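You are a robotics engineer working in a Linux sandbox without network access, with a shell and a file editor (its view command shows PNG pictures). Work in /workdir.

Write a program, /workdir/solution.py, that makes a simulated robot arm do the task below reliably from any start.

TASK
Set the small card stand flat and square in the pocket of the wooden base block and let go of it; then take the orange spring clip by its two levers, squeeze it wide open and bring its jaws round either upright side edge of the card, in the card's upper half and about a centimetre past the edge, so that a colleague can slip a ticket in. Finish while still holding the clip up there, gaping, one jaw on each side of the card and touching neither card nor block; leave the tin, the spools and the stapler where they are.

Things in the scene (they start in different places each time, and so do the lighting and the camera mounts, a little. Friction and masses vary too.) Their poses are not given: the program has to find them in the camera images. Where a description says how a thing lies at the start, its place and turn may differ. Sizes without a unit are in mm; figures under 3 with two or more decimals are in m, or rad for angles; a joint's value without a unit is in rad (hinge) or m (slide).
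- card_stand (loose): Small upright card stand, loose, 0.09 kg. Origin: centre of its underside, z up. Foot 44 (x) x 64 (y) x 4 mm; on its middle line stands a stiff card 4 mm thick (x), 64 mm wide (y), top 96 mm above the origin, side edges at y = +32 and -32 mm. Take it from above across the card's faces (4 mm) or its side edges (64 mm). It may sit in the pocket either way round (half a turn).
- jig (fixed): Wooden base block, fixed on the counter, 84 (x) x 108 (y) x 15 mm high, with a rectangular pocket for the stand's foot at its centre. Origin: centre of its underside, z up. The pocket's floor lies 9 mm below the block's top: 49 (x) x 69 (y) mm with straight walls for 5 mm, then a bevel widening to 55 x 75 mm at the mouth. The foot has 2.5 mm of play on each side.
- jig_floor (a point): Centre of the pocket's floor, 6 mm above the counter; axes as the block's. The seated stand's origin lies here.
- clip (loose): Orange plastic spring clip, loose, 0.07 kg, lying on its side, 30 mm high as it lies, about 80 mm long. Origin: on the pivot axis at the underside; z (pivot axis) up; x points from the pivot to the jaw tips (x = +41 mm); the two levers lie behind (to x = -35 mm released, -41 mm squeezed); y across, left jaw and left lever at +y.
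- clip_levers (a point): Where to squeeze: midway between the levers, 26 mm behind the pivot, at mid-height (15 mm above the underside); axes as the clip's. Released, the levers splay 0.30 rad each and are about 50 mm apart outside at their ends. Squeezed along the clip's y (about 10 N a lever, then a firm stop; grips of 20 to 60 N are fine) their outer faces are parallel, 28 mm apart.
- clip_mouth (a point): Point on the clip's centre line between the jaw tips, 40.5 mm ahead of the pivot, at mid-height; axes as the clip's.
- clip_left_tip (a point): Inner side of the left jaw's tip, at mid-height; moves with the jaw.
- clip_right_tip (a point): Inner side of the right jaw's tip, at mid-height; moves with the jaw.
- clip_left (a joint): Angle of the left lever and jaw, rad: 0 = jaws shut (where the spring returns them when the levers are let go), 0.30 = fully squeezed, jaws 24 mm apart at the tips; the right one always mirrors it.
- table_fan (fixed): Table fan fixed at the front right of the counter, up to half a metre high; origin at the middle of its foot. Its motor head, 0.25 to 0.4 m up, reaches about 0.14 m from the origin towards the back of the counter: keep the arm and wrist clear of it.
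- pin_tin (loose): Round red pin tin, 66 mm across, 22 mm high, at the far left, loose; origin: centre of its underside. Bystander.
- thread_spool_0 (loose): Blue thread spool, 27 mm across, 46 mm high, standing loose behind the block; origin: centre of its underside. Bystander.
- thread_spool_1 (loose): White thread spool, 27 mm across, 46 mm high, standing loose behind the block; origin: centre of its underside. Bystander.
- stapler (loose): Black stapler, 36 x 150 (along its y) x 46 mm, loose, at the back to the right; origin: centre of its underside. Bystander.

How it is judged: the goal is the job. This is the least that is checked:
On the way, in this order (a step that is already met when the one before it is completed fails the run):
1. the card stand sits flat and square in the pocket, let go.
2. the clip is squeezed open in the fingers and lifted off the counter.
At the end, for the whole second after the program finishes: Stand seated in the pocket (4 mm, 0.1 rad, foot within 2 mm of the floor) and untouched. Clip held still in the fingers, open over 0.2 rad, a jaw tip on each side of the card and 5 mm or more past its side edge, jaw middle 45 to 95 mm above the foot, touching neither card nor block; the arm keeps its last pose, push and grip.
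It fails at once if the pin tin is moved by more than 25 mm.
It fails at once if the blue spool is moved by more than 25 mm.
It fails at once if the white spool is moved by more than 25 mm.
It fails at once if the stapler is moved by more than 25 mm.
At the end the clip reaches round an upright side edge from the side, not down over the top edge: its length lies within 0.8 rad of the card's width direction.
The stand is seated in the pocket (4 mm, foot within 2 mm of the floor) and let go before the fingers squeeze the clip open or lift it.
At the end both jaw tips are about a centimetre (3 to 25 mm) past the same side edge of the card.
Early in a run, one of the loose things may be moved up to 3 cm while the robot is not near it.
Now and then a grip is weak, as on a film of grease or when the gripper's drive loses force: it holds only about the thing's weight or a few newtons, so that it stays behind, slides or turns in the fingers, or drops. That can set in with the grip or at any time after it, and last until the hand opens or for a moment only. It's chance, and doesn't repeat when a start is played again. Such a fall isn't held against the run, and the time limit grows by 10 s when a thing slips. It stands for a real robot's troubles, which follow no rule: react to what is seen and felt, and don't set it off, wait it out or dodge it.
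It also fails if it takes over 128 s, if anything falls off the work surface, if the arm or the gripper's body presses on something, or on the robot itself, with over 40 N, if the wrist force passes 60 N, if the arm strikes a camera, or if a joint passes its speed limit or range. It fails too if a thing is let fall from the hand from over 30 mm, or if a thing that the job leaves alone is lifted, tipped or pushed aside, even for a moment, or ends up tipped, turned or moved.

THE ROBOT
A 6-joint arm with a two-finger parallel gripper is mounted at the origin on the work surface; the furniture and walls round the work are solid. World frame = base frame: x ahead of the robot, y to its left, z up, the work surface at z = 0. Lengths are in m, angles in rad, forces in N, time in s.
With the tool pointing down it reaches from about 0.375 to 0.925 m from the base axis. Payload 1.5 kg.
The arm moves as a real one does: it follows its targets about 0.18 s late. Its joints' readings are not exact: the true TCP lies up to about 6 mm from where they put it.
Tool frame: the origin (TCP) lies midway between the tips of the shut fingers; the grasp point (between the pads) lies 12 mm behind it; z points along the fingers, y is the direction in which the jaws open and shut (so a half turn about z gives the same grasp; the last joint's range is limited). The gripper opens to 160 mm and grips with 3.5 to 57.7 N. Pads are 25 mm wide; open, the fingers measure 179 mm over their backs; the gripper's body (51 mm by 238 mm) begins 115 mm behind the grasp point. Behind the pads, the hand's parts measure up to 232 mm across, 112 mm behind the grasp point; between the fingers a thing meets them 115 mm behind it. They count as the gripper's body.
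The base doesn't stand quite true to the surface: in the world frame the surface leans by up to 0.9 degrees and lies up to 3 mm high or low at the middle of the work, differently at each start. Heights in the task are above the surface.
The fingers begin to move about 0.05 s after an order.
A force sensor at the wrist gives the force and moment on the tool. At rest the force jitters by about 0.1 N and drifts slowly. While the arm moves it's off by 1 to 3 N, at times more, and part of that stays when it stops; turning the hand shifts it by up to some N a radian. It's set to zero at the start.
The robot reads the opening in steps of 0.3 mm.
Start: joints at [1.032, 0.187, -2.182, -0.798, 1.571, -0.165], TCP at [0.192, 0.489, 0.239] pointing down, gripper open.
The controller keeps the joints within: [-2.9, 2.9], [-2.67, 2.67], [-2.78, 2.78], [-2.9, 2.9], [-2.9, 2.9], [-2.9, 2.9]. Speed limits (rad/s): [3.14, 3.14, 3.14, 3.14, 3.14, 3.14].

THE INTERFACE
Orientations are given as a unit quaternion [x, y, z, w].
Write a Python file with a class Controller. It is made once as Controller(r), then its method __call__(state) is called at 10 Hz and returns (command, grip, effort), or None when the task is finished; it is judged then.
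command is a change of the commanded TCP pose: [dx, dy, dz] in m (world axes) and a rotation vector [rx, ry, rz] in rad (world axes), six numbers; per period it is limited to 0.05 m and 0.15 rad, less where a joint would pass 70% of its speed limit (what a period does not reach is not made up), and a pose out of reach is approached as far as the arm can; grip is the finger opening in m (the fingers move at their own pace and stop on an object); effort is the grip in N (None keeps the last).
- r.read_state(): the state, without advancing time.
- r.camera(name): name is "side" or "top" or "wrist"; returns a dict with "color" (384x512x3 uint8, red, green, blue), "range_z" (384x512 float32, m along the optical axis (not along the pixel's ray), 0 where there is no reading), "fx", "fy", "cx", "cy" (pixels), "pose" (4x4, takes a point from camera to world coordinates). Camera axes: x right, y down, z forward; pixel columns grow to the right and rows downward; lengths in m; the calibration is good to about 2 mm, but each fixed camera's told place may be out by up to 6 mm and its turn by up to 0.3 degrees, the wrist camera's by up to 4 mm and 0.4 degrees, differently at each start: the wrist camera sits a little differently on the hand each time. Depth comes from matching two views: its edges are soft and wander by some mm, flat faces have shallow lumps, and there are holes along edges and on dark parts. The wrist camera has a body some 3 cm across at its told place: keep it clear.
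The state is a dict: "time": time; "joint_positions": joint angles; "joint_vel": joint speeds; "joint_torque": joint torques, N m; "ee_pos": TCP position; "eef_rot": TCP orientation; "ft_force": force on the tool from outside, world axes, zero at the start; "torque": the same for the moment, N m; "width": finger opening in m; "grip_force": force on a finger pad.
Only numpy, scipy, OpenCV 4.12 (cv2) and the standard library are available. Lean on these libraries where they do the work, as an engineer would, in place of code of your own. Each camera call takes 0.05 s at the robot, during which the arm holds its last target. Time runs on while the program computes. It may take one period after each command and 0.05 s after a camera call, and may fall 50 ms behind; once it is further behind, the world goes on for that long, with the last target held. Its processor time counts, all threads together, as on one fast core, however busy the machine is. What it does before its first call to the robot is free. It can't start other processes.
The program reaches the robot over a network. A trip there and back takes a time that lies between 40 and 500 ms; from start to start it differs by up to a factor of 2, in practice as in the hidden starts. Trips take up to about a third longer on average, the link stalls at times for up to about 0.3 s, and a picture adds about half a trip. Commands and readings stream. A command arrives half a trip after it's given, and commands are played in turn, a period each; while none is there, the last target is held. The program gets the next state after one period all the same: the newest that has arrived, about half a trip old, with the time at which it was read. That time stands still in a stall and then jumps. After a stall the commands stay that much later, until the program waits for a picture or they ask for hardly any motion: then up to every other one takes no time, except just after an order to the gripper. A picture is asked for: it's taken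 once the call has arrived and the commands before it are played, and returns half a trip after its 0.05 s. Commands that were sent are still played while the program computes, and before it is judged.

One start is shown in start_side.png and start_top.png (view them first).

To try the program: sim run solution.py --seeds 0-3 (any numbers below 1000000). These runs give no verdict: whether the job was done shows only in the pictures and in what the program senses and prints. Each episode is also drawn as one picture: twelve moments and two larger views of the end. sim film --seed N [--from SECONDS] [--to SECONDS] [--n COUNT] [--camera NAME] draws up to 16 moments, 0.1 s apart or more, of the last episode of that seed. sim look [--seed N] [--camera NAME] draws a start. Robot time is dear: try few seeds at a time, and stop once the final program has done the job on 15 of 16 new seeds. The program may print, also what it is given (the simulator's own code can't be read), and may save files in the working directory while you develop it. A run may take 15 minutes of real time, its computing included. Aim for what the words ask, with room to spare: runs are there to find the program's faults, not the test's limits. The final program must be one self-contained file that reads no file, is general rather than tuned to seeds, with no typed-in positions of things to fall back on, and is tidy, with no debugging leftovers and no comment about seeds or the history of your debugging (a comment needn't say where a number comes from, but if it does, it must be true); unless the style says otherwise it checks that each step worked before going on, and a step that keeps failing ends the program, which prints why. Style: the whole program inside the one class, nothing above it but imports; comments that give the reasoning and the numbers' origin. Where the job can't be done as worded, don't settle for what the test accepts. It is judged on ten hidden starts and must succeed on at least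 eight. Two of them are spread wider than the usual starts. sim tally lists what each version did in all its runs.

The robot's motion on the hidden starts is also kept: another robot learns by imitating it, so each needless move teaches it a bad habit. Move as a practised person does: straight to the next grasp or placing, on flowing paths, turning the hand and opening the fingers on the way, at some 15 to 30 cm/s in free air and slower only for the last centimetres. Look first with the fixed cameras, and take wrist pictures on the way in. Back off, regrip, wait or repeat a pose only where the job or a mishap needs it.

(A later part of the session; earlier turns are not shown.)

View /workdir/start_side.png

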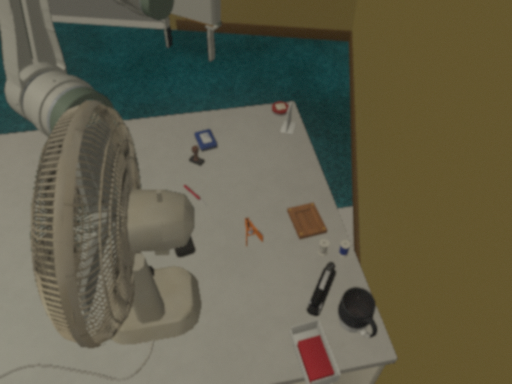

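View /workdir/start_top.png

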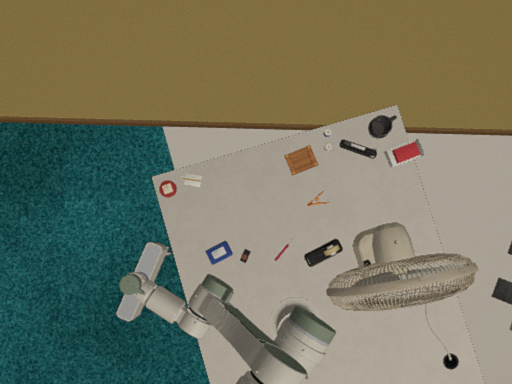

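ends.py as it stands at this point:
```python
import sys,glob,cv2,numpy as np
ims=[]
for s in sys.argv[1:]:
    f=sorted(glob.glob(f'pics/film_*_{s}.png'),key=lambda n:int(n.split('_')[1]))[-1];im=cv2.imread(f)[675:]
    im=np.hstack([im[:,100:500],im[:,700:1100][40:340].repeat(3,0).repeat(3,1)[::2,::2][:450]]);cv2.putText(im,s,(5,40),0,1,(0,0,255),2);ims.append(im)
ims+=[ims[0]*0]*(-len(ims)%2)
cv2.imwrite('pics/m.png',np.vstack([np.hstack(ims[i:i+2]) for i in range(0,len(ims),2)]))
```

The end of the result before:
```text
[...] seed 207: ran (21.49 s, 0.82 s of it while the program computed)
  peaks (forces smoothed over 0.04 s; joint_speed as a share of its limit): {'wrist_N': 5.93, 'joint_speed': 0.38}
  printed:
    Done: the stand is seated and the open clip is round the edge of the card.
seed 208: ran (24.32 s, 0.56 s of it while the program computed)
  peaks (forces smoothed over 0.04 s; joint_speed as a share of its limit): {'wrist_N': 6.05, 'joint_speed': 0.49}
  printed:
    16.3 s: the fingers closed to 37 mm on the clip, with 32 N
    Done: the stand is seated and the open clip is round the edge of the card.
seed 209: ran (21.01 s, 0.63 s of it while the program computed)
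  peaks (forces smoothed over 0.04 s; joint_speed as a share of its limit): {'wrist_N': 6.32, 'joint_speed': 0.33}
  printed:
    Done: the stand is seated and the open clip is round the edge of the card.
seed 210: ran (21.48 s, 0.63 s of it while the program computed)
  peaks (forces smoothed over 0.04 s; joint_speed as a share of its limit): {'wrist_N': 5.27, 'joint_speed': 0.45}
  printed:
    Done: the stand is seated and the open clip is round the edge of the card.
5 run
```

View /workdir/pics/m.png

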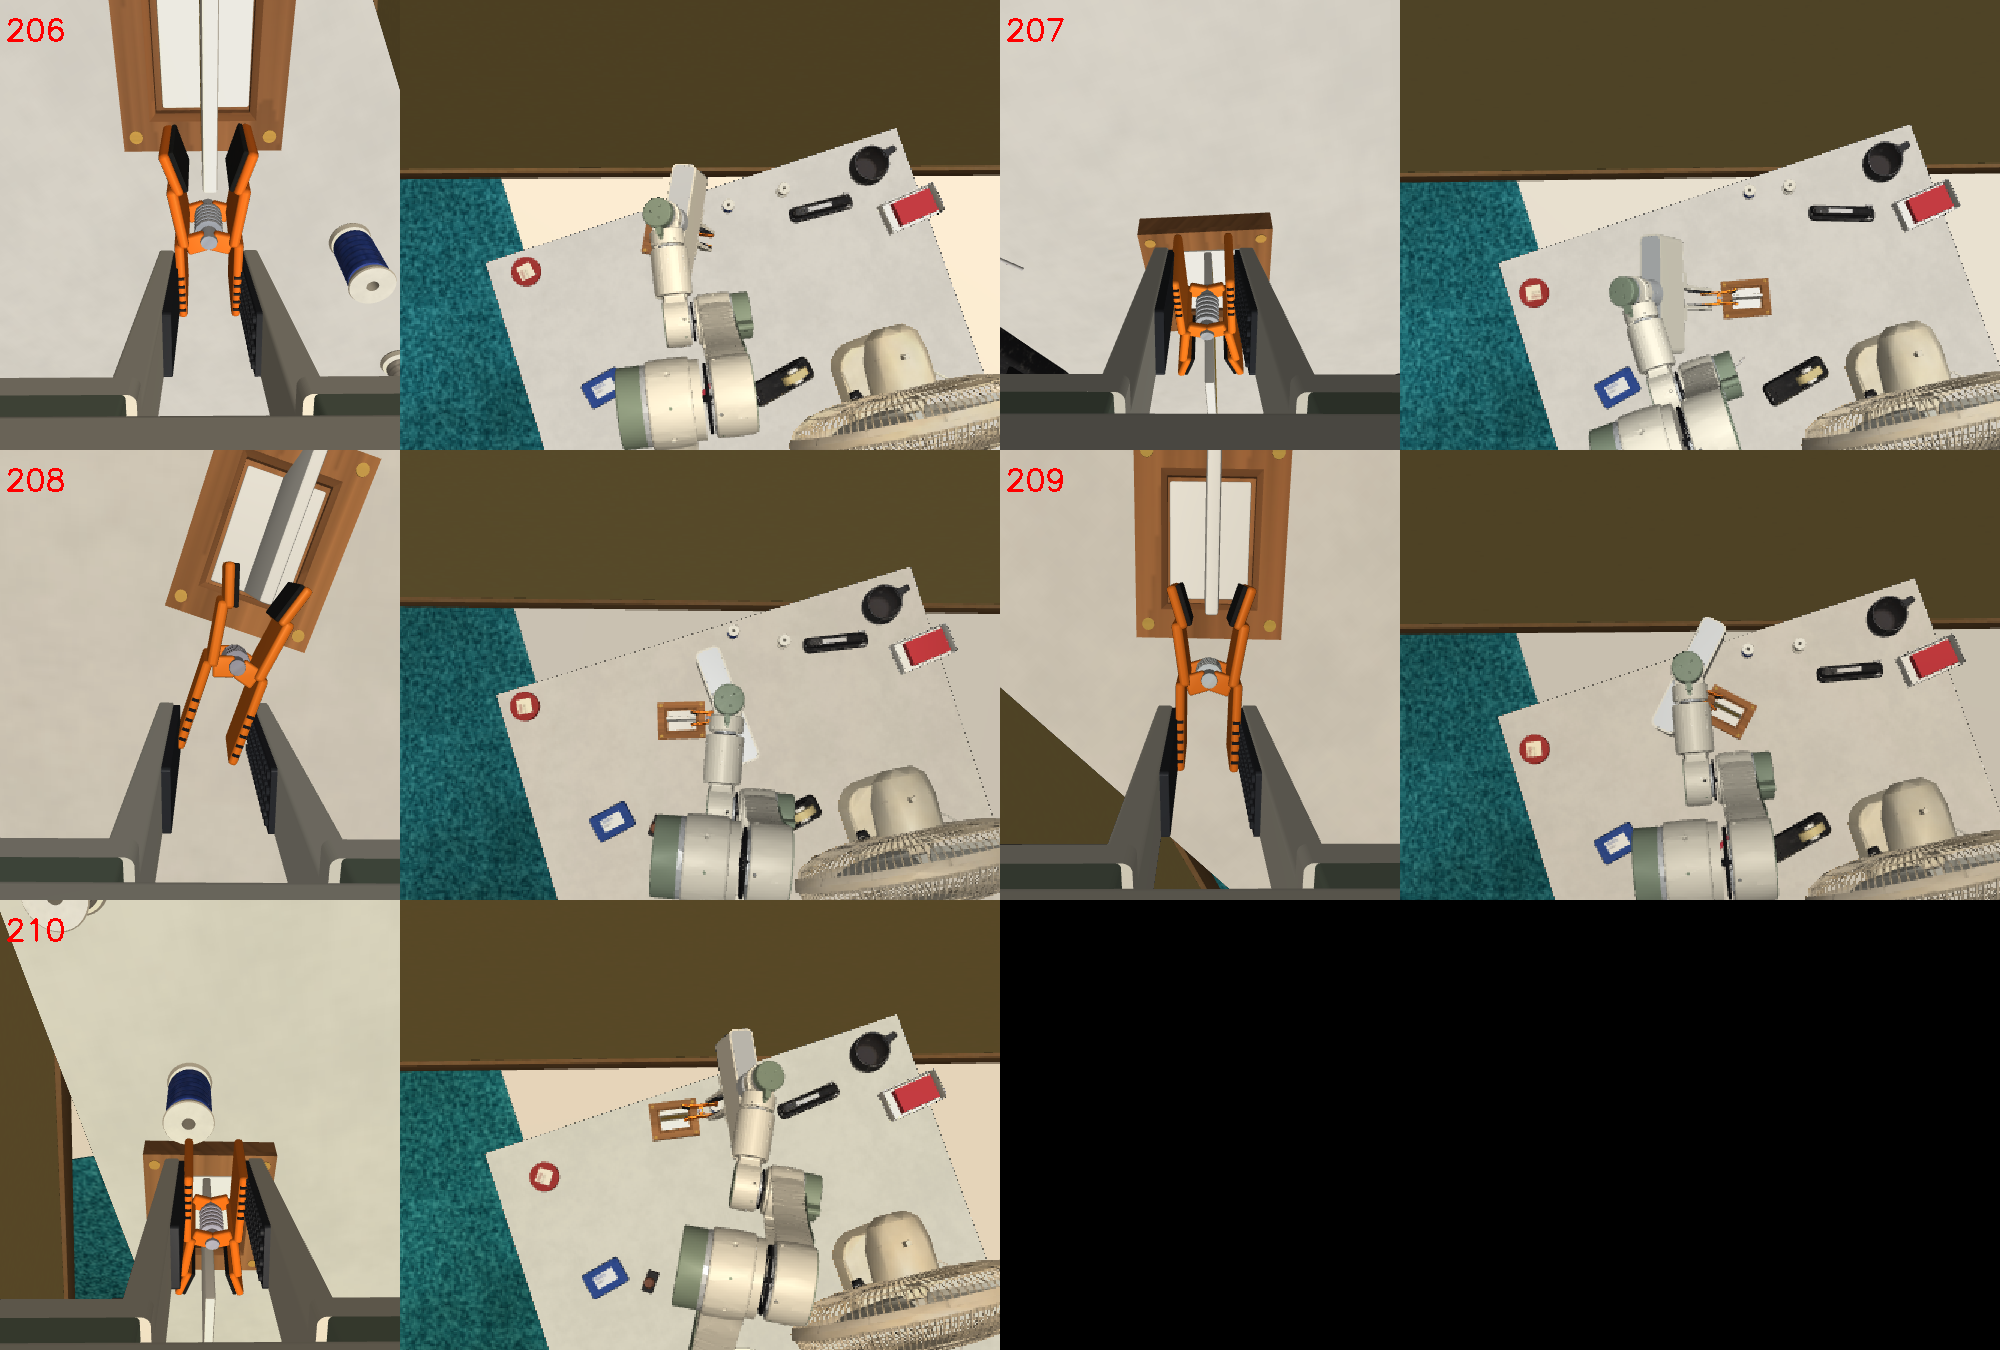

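```bash
cd /workdir && sim film --seed 208 --from 11 --to 21 --n 16 --camera wrist | tail -1; sim film --seed 210 --from 0 --to 21.4 --n 16 --camera wrist | tail -1; ls pics/film_*_208.png pics/film_*_210.png
```

```text
picture: /workdir/pics/part_5_208.png
picture: /workdir/pics/part_6_210.png
pics/film_72_208.png
pics/film_72_210.png
```

View /workdir/pics/part_5_208.png

View /workdir/pics/film_72_210.png

View /workdir/pics/film_72_208.png

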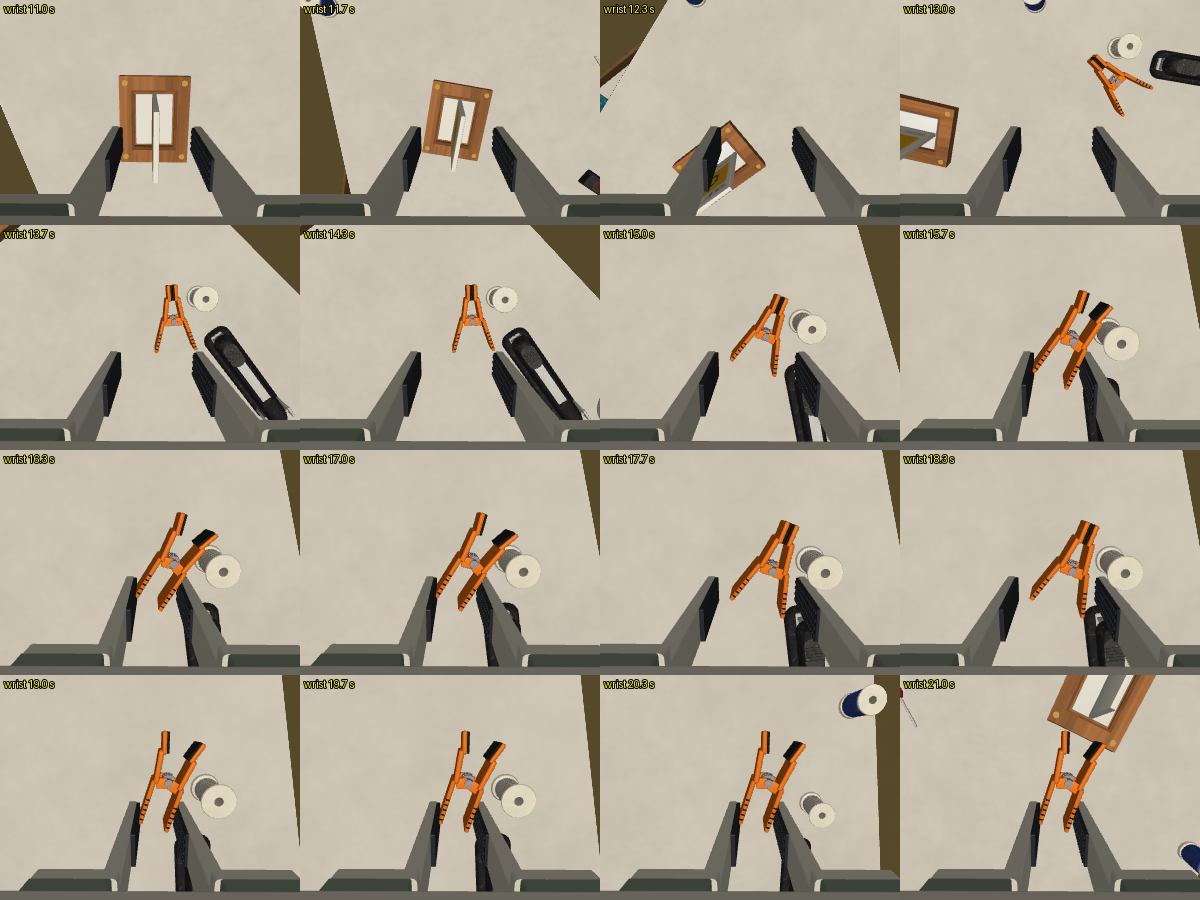

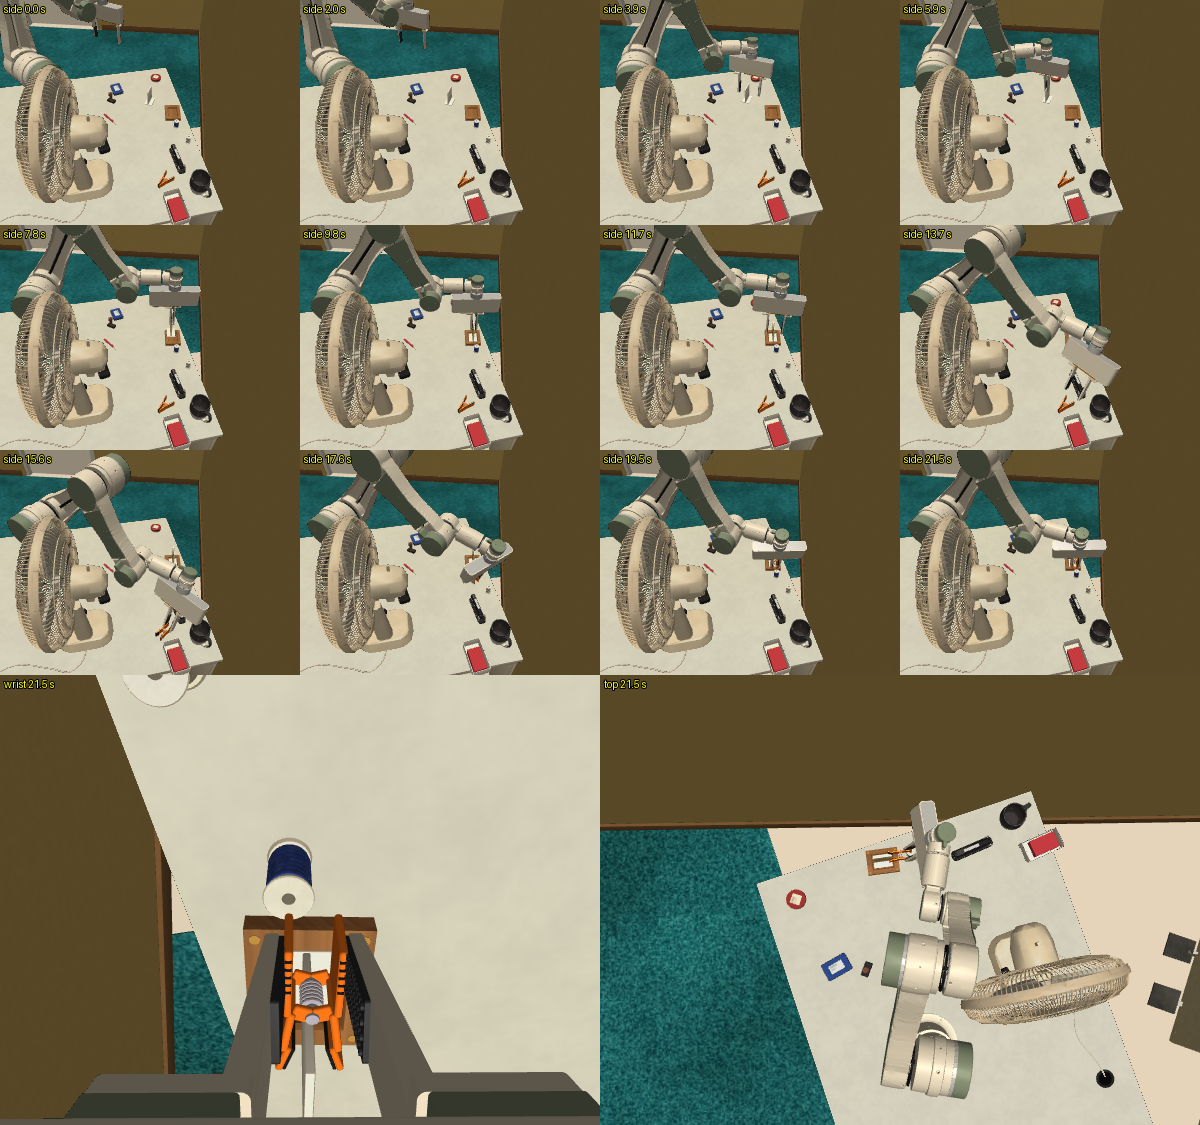

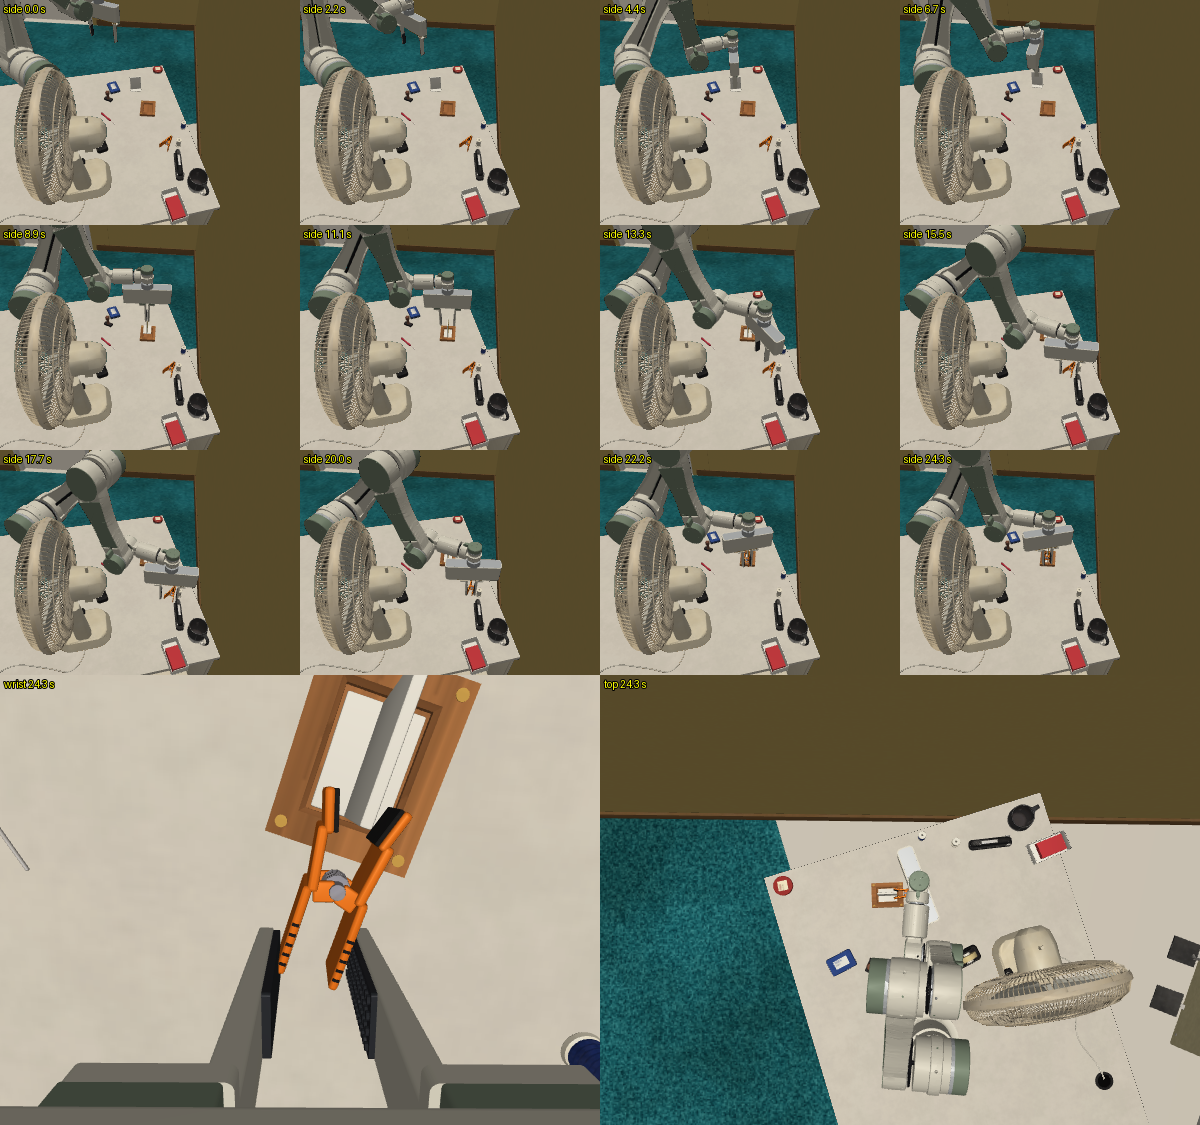

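```bash
cd /workdir && sim film --seed 208 --from 15.3 --to 16.0 --n 4 --camera wrist | tail -1;  sim film --seed 208 --from 11 --to 24.3 --n 2 --camera top | tail -1; sim film --seed 208 --from 15.4 --to 18.4 --n 2 --camera wrist | tail -1; python3 -c "
import cv2
for f in ('7','8','9'): print(cv2.imread(f'pics/part_{f}_208.png').shape)"
```

```text
picture: /workdir/pics/part_7_208.png
picture: /workdir/pics/part_8_208.png
picture: /workdir/pics/part_9_208.png
(900, 1200, 3)
(450, 1200, 3)
(450, 1200, 3)
```

```bash
cd /workdir && python3 - <<'E'
import cv2,numpy as np
a=cv2.imread('pics/part_7_208.png');b=cv2.imread('pics/part_8_208.png');c=cv2.imread('pics/part_9_208.png')
t=[a[y+100:y+350,x+250:x+520] for y in(0,450) for x in(0,600)]+[c[100:350,x+250:x+520] for x in(0,600)]
t=[cv2.resize(i,(540,500)) for i in t]
u=[cv2.resize(b[140:210,x+310:x+420],(810,515),interpolation=cv2.INTER_CUBIC) for x in(0,600)]
cv2.imwrite('pics/m.png',np.vstack([np.hstack(t[:3]),np.hstack(t[3:]),np.hstack(u)]))
E
```

View /workdir/pics/m.png

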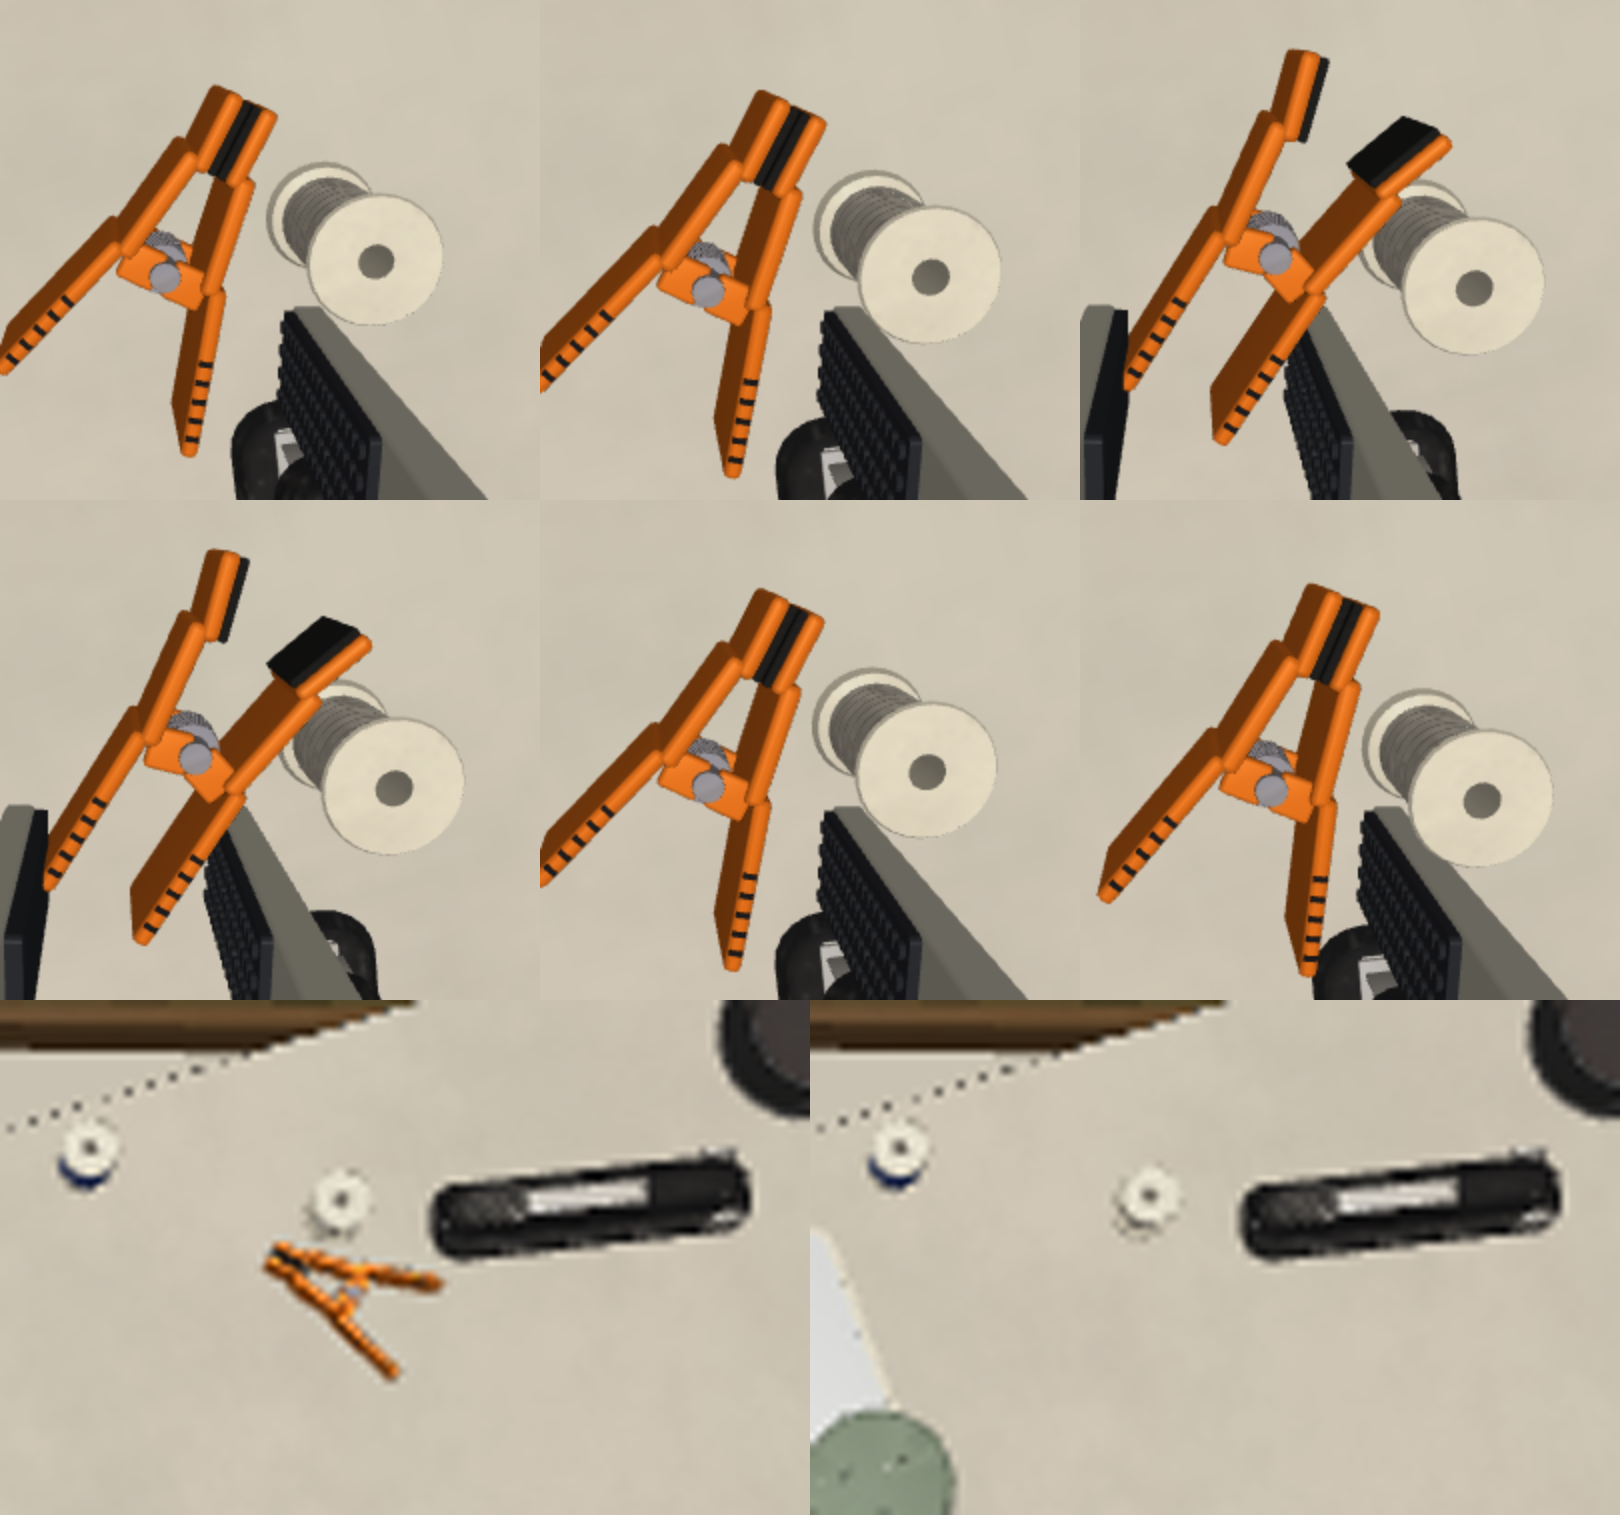

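```bash
cd /workdir && sim run solution.py --seeds 211-215 | tee -a final.log | grep -v drawn; python3 ends.py 211 212 213 214 215
```

View /workdir/pics/m.png

```text
seed 211: ran (20.67 s, 0.71 s of it while the program computed)
  peaks (forces smoothed over 0.04 s; joint_speed as a share of its limit): {'wrist_N': 6.36, 'joint_speed': 0.28}
  printed:
    Done: the stand is seated and the open clip is round the edge of the card.
seed 212: ran (22.84 s, 0.51 s of it while the program computed)
  peaks (forces smoothed over 0.04 s; joint_speed as a share of its limit): {'wrist_N': 7.03, 'joint_speed': 0.41}
  printed:
    Done: the stand is seated and the open clip is round the edge of the card.
seed 213: ran (23.19 s, 0.86 s of it while the program computed)
  peaks (forces smoothed over 0.04 s; joint_speed as a share of its limit): {'wrist_N': 4.0, 'joint_speed': 0.23}
  printed:
    6.8 s: the grip on the stand has given
    Done: the stand is seated and the open clip is round the edge of the card.
seed 214: ran (23.07 s, 0.77 s of it while the program computed)
  peaks (forces smoothed over 0.04 s; joint_speed as a share of its limit): {'wrist_N': 7.31, 'joint_speed': 0.52}
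  printed:
    Done: the stand is seated and the open clip is round the edge of the card.
seed 215: ran (22.82 s, 0.38 s of it while the program computed)
  peaks (forces smoothed over 0.04 s; joint_speed as a share of its limit): {'wrist_N': 6.43, 'joint_speed': 0.51}
  printed:
    Done: the stand is seated and the open clip is round the edge of the card.
5 run
```

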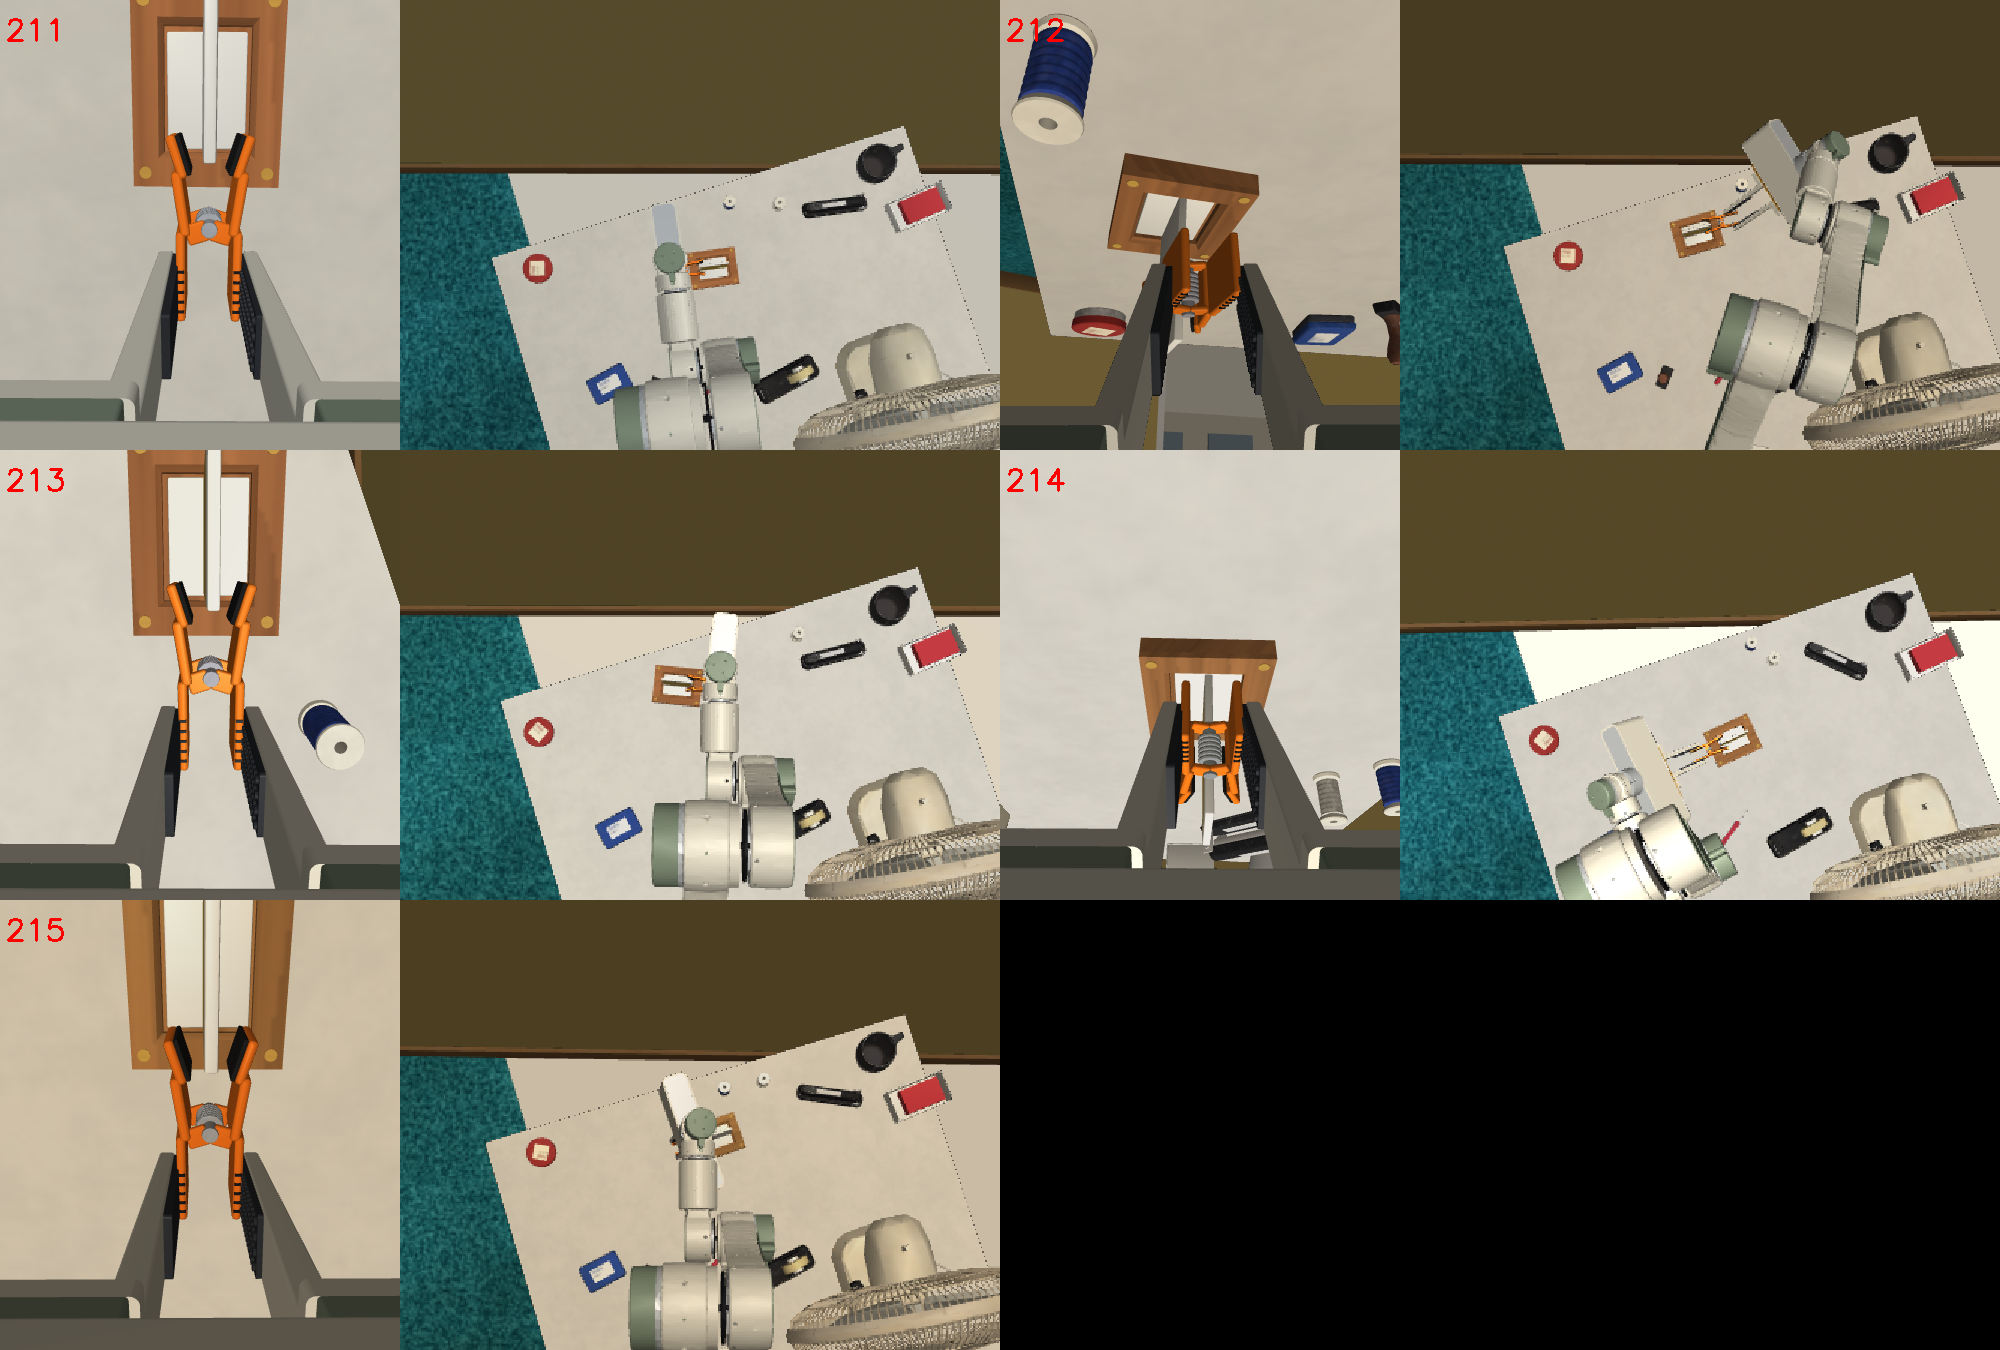

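```bash
cd /workdir && python3 - <<'E'
import subprocess,re,cv2,numpy as np
T=dict(re.findall(r'seed (\d+): ran \(([\d.]+) s',open('final.log').read()));ims=[]
for s,t in T.items():
    o=subprocess.run(f'sim film --seed {s} --from 0 --to {float(t)-.1:.1f} --n 2 --camera top',shell=True,capture_output=True,text=True).stdout
    b=cv2.imread(o.split()[-1]);A,B=b[110:290,140:480],b[110:290,740:1080]
    g=lambda x:cv2.cvtColor(x,cv2.COLOR_BGR2GRAY)
    im=cv2.resize(np.dstack([g(A),g(A),g(B)]),None,fx=1.47,fy=1.47);cv2.putText(im,s,(5,25),0,.8,(0,255,255),2);ims.append(im)
    if s=='212': z=cv2.resize(b[185:245,600+255:600+368],(2*ims[0].shape[1],2*ims[0].shape[0]),interpolation=cv2.INTER_CUBIC)
cv2.imwrite('pics/m.png',np.vstack([np.hstack(ims[i:i+4]) for i in range(0,16,4)]+[np.hstack([z,z*0])]))
E
sim tally | tail -30; sed -n '/def grips/,/def goals/p' solution.py; head -24 solution.py; wc -l solution.py
```

View /workdir/pics/m.png

```text
versions 1-7: 32 runs
version 8, dev.py: 4 runs, on seeds 5,8,13,17; peak wrist force 12 N, highest fall 42 mm, largest shift of a thing to be left alone 0 mm
version 9, dev.py: 2 runs, on seeds 7,10; peak wrist force 7 N, highest fall 3 mm, largest shift of a thing to be left alone 0 mm
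version 10, dev.py: 2 runs, on seeds 7,10; peak wrist force 8 N, highest fall 0 mm, largest shift of a thing to be left alone 0 mm
version 11, dev.py: 8 runs, on seeds 100-107; peak wrist force 60 N, highest fall 0 mm, largest shift of a thing to be left alone 0 mm
version 12, dev.py: 1 runs, on seeds 101; peak wrist force 1 N, highest fall 0 mm, largest shift of a thing to be left alone 0 mm
version 13, dev.py: 4 runs, on seeds 1,100-101,105; peak wrist force 11 N, highest fall 0 mm, largest shift of a thing to be left alone 0 mm
version 14, dev.py: 4 runs, on seeds 103,105,110-111; peak wrist force 13 N, highest fall 0 mm, largest shift of a thing to be left alone 0 mm
version 15, dev.py: 1 runs, on seeds 104; peak wrist force 20 N, highest fall 3 mm, largest shift of a thing to be left alone 0 mm
version 16, dev.py: 1 runs, on seeds 107; peak wrist force 6 N, highest fall 0 mm, largest shift of a thing to be left alone 0 mm
version 17, dev.py: 1 runs, on seeds 104; peak wrist force 6 N, highest fall 11 mm, largest shift of a thing to be left alone 0 mm
version 18, dev.py: 1 runs, on seeds 104; peak wrist force 9 N, highest fall 0 mm, largest shift of a thing to be left alone 0 mm
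version 19, solution.py as it stands: 16 runs, on seeds 200-215; peak wrist force 9 N, highest fall 0 mm, largest shift of a thing to be left alone 2 mm
    def grips(self, name):
        """Candidate grips: the tool leans about its closing direction, either way round."""
        grips = []
        # The stand may be moved until the hand is near, so it is measured with the fingers already
        # astride its card. They leave some 50 mm a side: 30 for that, the rest for the fixed camera.
        astride = name == 'stand' and not self.toppled()

        def add(point, facing, pitch, width, opening, cost, depth=.012, roll=0, twist=0):
            square = (self.pose(point, (0, 0, facing)) @ self.pose(turn=(0, pitch, 0))
                      @ self.pose(turn=(np.pi, 0, 0)) @ self.pose((0, 0, depth)))
            tool = (self.pose(point, (0, 0, twist)) @ self.pose(turn=(roll, 0, 0))
                    @ inv(self.pose(point)) @ square)
            # The levers' ends stay put on the pads, so squeezing moves the clip forward.
            held = inv(tool) @ self.pose((.005 if name == 'clip' else 0, 0, 0))
            width += .006 * np.hypot(roll, twist)   # askew, the levers keep the pads further apart
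            grips.append({'name': name, 'model': 'stand' if name == 'stand' else 'open clip',
                          'tool': tool, 'meant': held, 'held': held, 'width': width, 'opening': opening,
                          'astride': astride, 'wide': min(width + .104, .16) if astride else opening,
                          'cost': cost + 1.2 * pitch ** 2 + 25 * abs(roll) + 10 * abs(twist)})

        pitches = np.radians(np.arange(-60, 61, 10))
        if astride:
            # Flat pads on the faces square the card up; the edges are the second choice.
            for pitch, flip in itertools.product(pitches, (0, np.pi)):
                add((0, 0, .085), flip + np.pi / 2, pitch, .004, .046, 0)
                add((0, 0, .083), flip, pitch, .064, .09, 1.2)
        elif name == 'stand':
            # Toppled, it is taken where it is highest off the counter and turned upright in the air.
            for pitch, flip in itertools.product(np.radians(np.arange(-80, 81, 10)), (0, np.pi)):
                add((0, 0, .028), flip, pitch, .064, .09, 0, depth=.006)
                for aside in (-.016, .016):
                    add((0, aside, .06), flip + np.pi / 2, pitch, .004, .046, 0)
        else:
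            # The fingers' lowest corner stays 7 mm above the counter. Right beside the fan the
            # hand may have to come twisted or leaning sideways; the clip then opens all the same but
            # sits askew between the pads. A shallower grip is for a clip that has come to lie tilted.
            skews = np.array([(0, .25), (0, .45), (.2, 0), (.2, .3), (-.2, .3)])
            for pitch, flip, (roll, twist) in itertools.product(pitches, (0, np.pi), [(0, 0), *skews, *-skews]):
                height = .007 + .0125 * abs(np.sin(pitch)) + .012 * np.cos(pitch) + .02 * abs(roll)
                opening = .066 + .02 * abs(roll) + .01 * abs(twist)
                add((-.023, 0, height), flip, pitch, self.SQUEEZED, opening, 0, roll=roll, twist=twist)
                if self.things[name][2, 2] < .99 and not twist:
                    add((-.023, 0, height + .007), flip, pitch, self.SQUEEZED, .064, 1, roll=roll)
        return grips

    def goals(self, name):
import itertools

import cv2
import numpy as np
from numpy.lib.stride_tricks import sliding_window_view
from numpy.linalg import inv, norm
from scipy.spatial import cKDTree
from scipy.spatial.transform import Rotation


class Controller:
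    """Seats the card stand in the block, then holds the squeezed clip round the card's edge.

    The fixed cameras tell roughly where things lie and what is in the way. Every
    grasp and placing is then measured with the wrist camera, by fitting box models
    to depth and colour edges. The held thing and its goal are measured in the same
    picture, so the errors of the joints and of the camera's mount cancel.

    With an upright tool the arm's wrist is at the height of the fan's head. Grasps
    are therefore chosen among many leans of the tool, by checking a sphere model of
    the arm against the obstacles seen.

    The job is a generator that yields one command a period. Poses are 4x4 matrices.
    """
1136 solution.py
```

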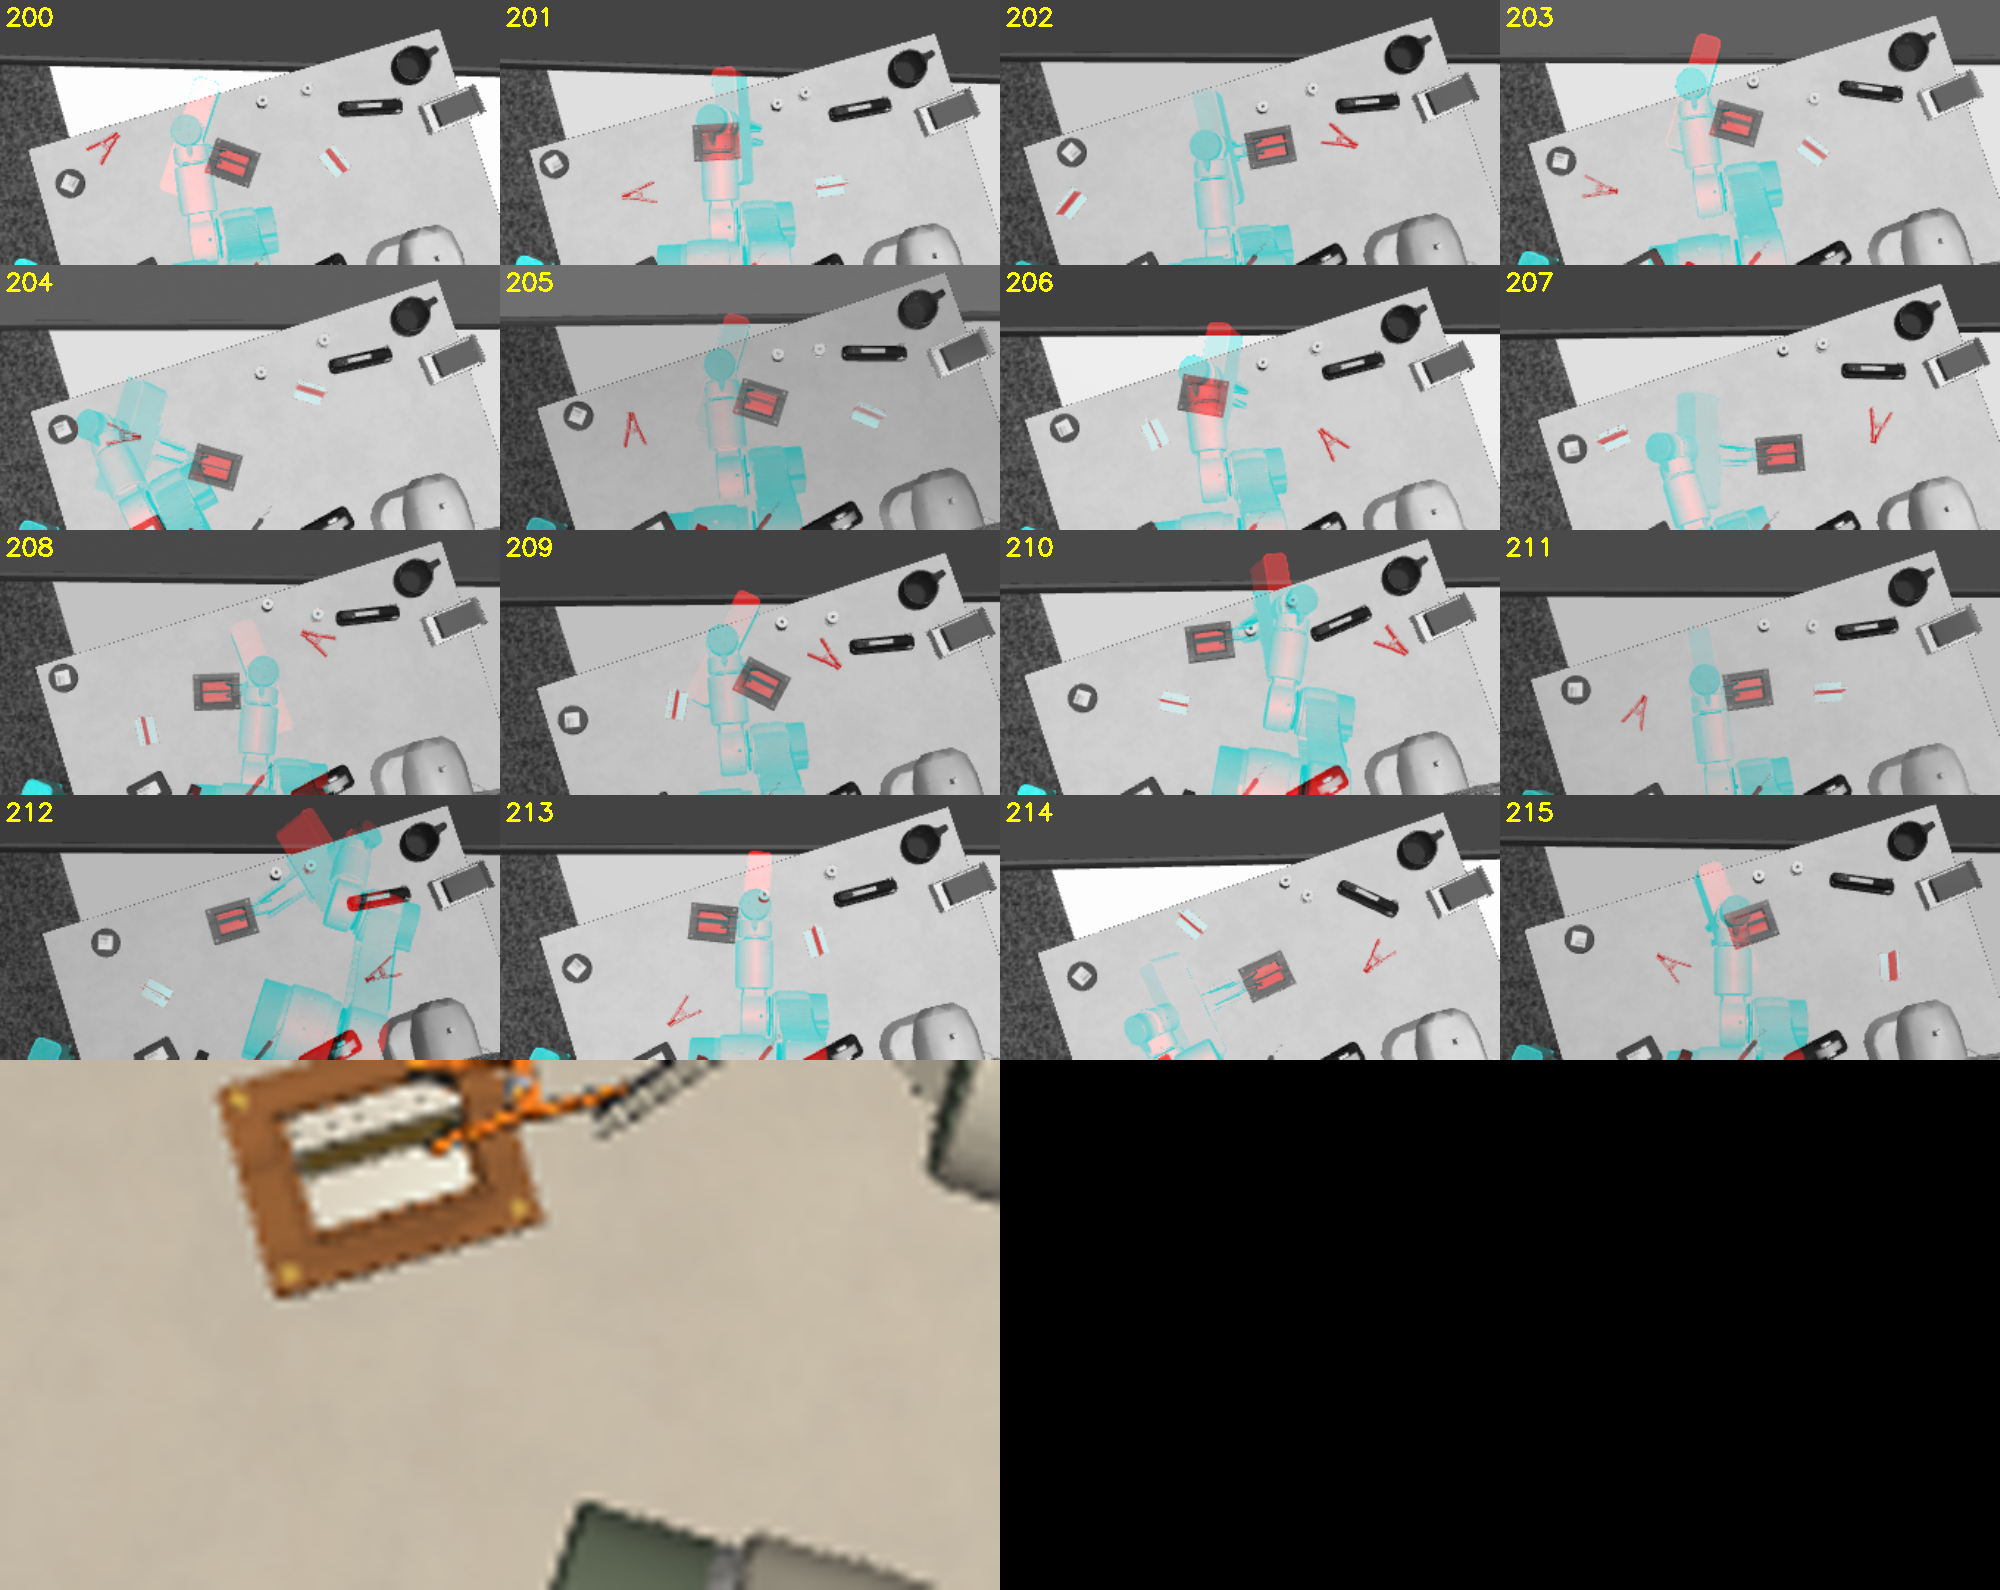

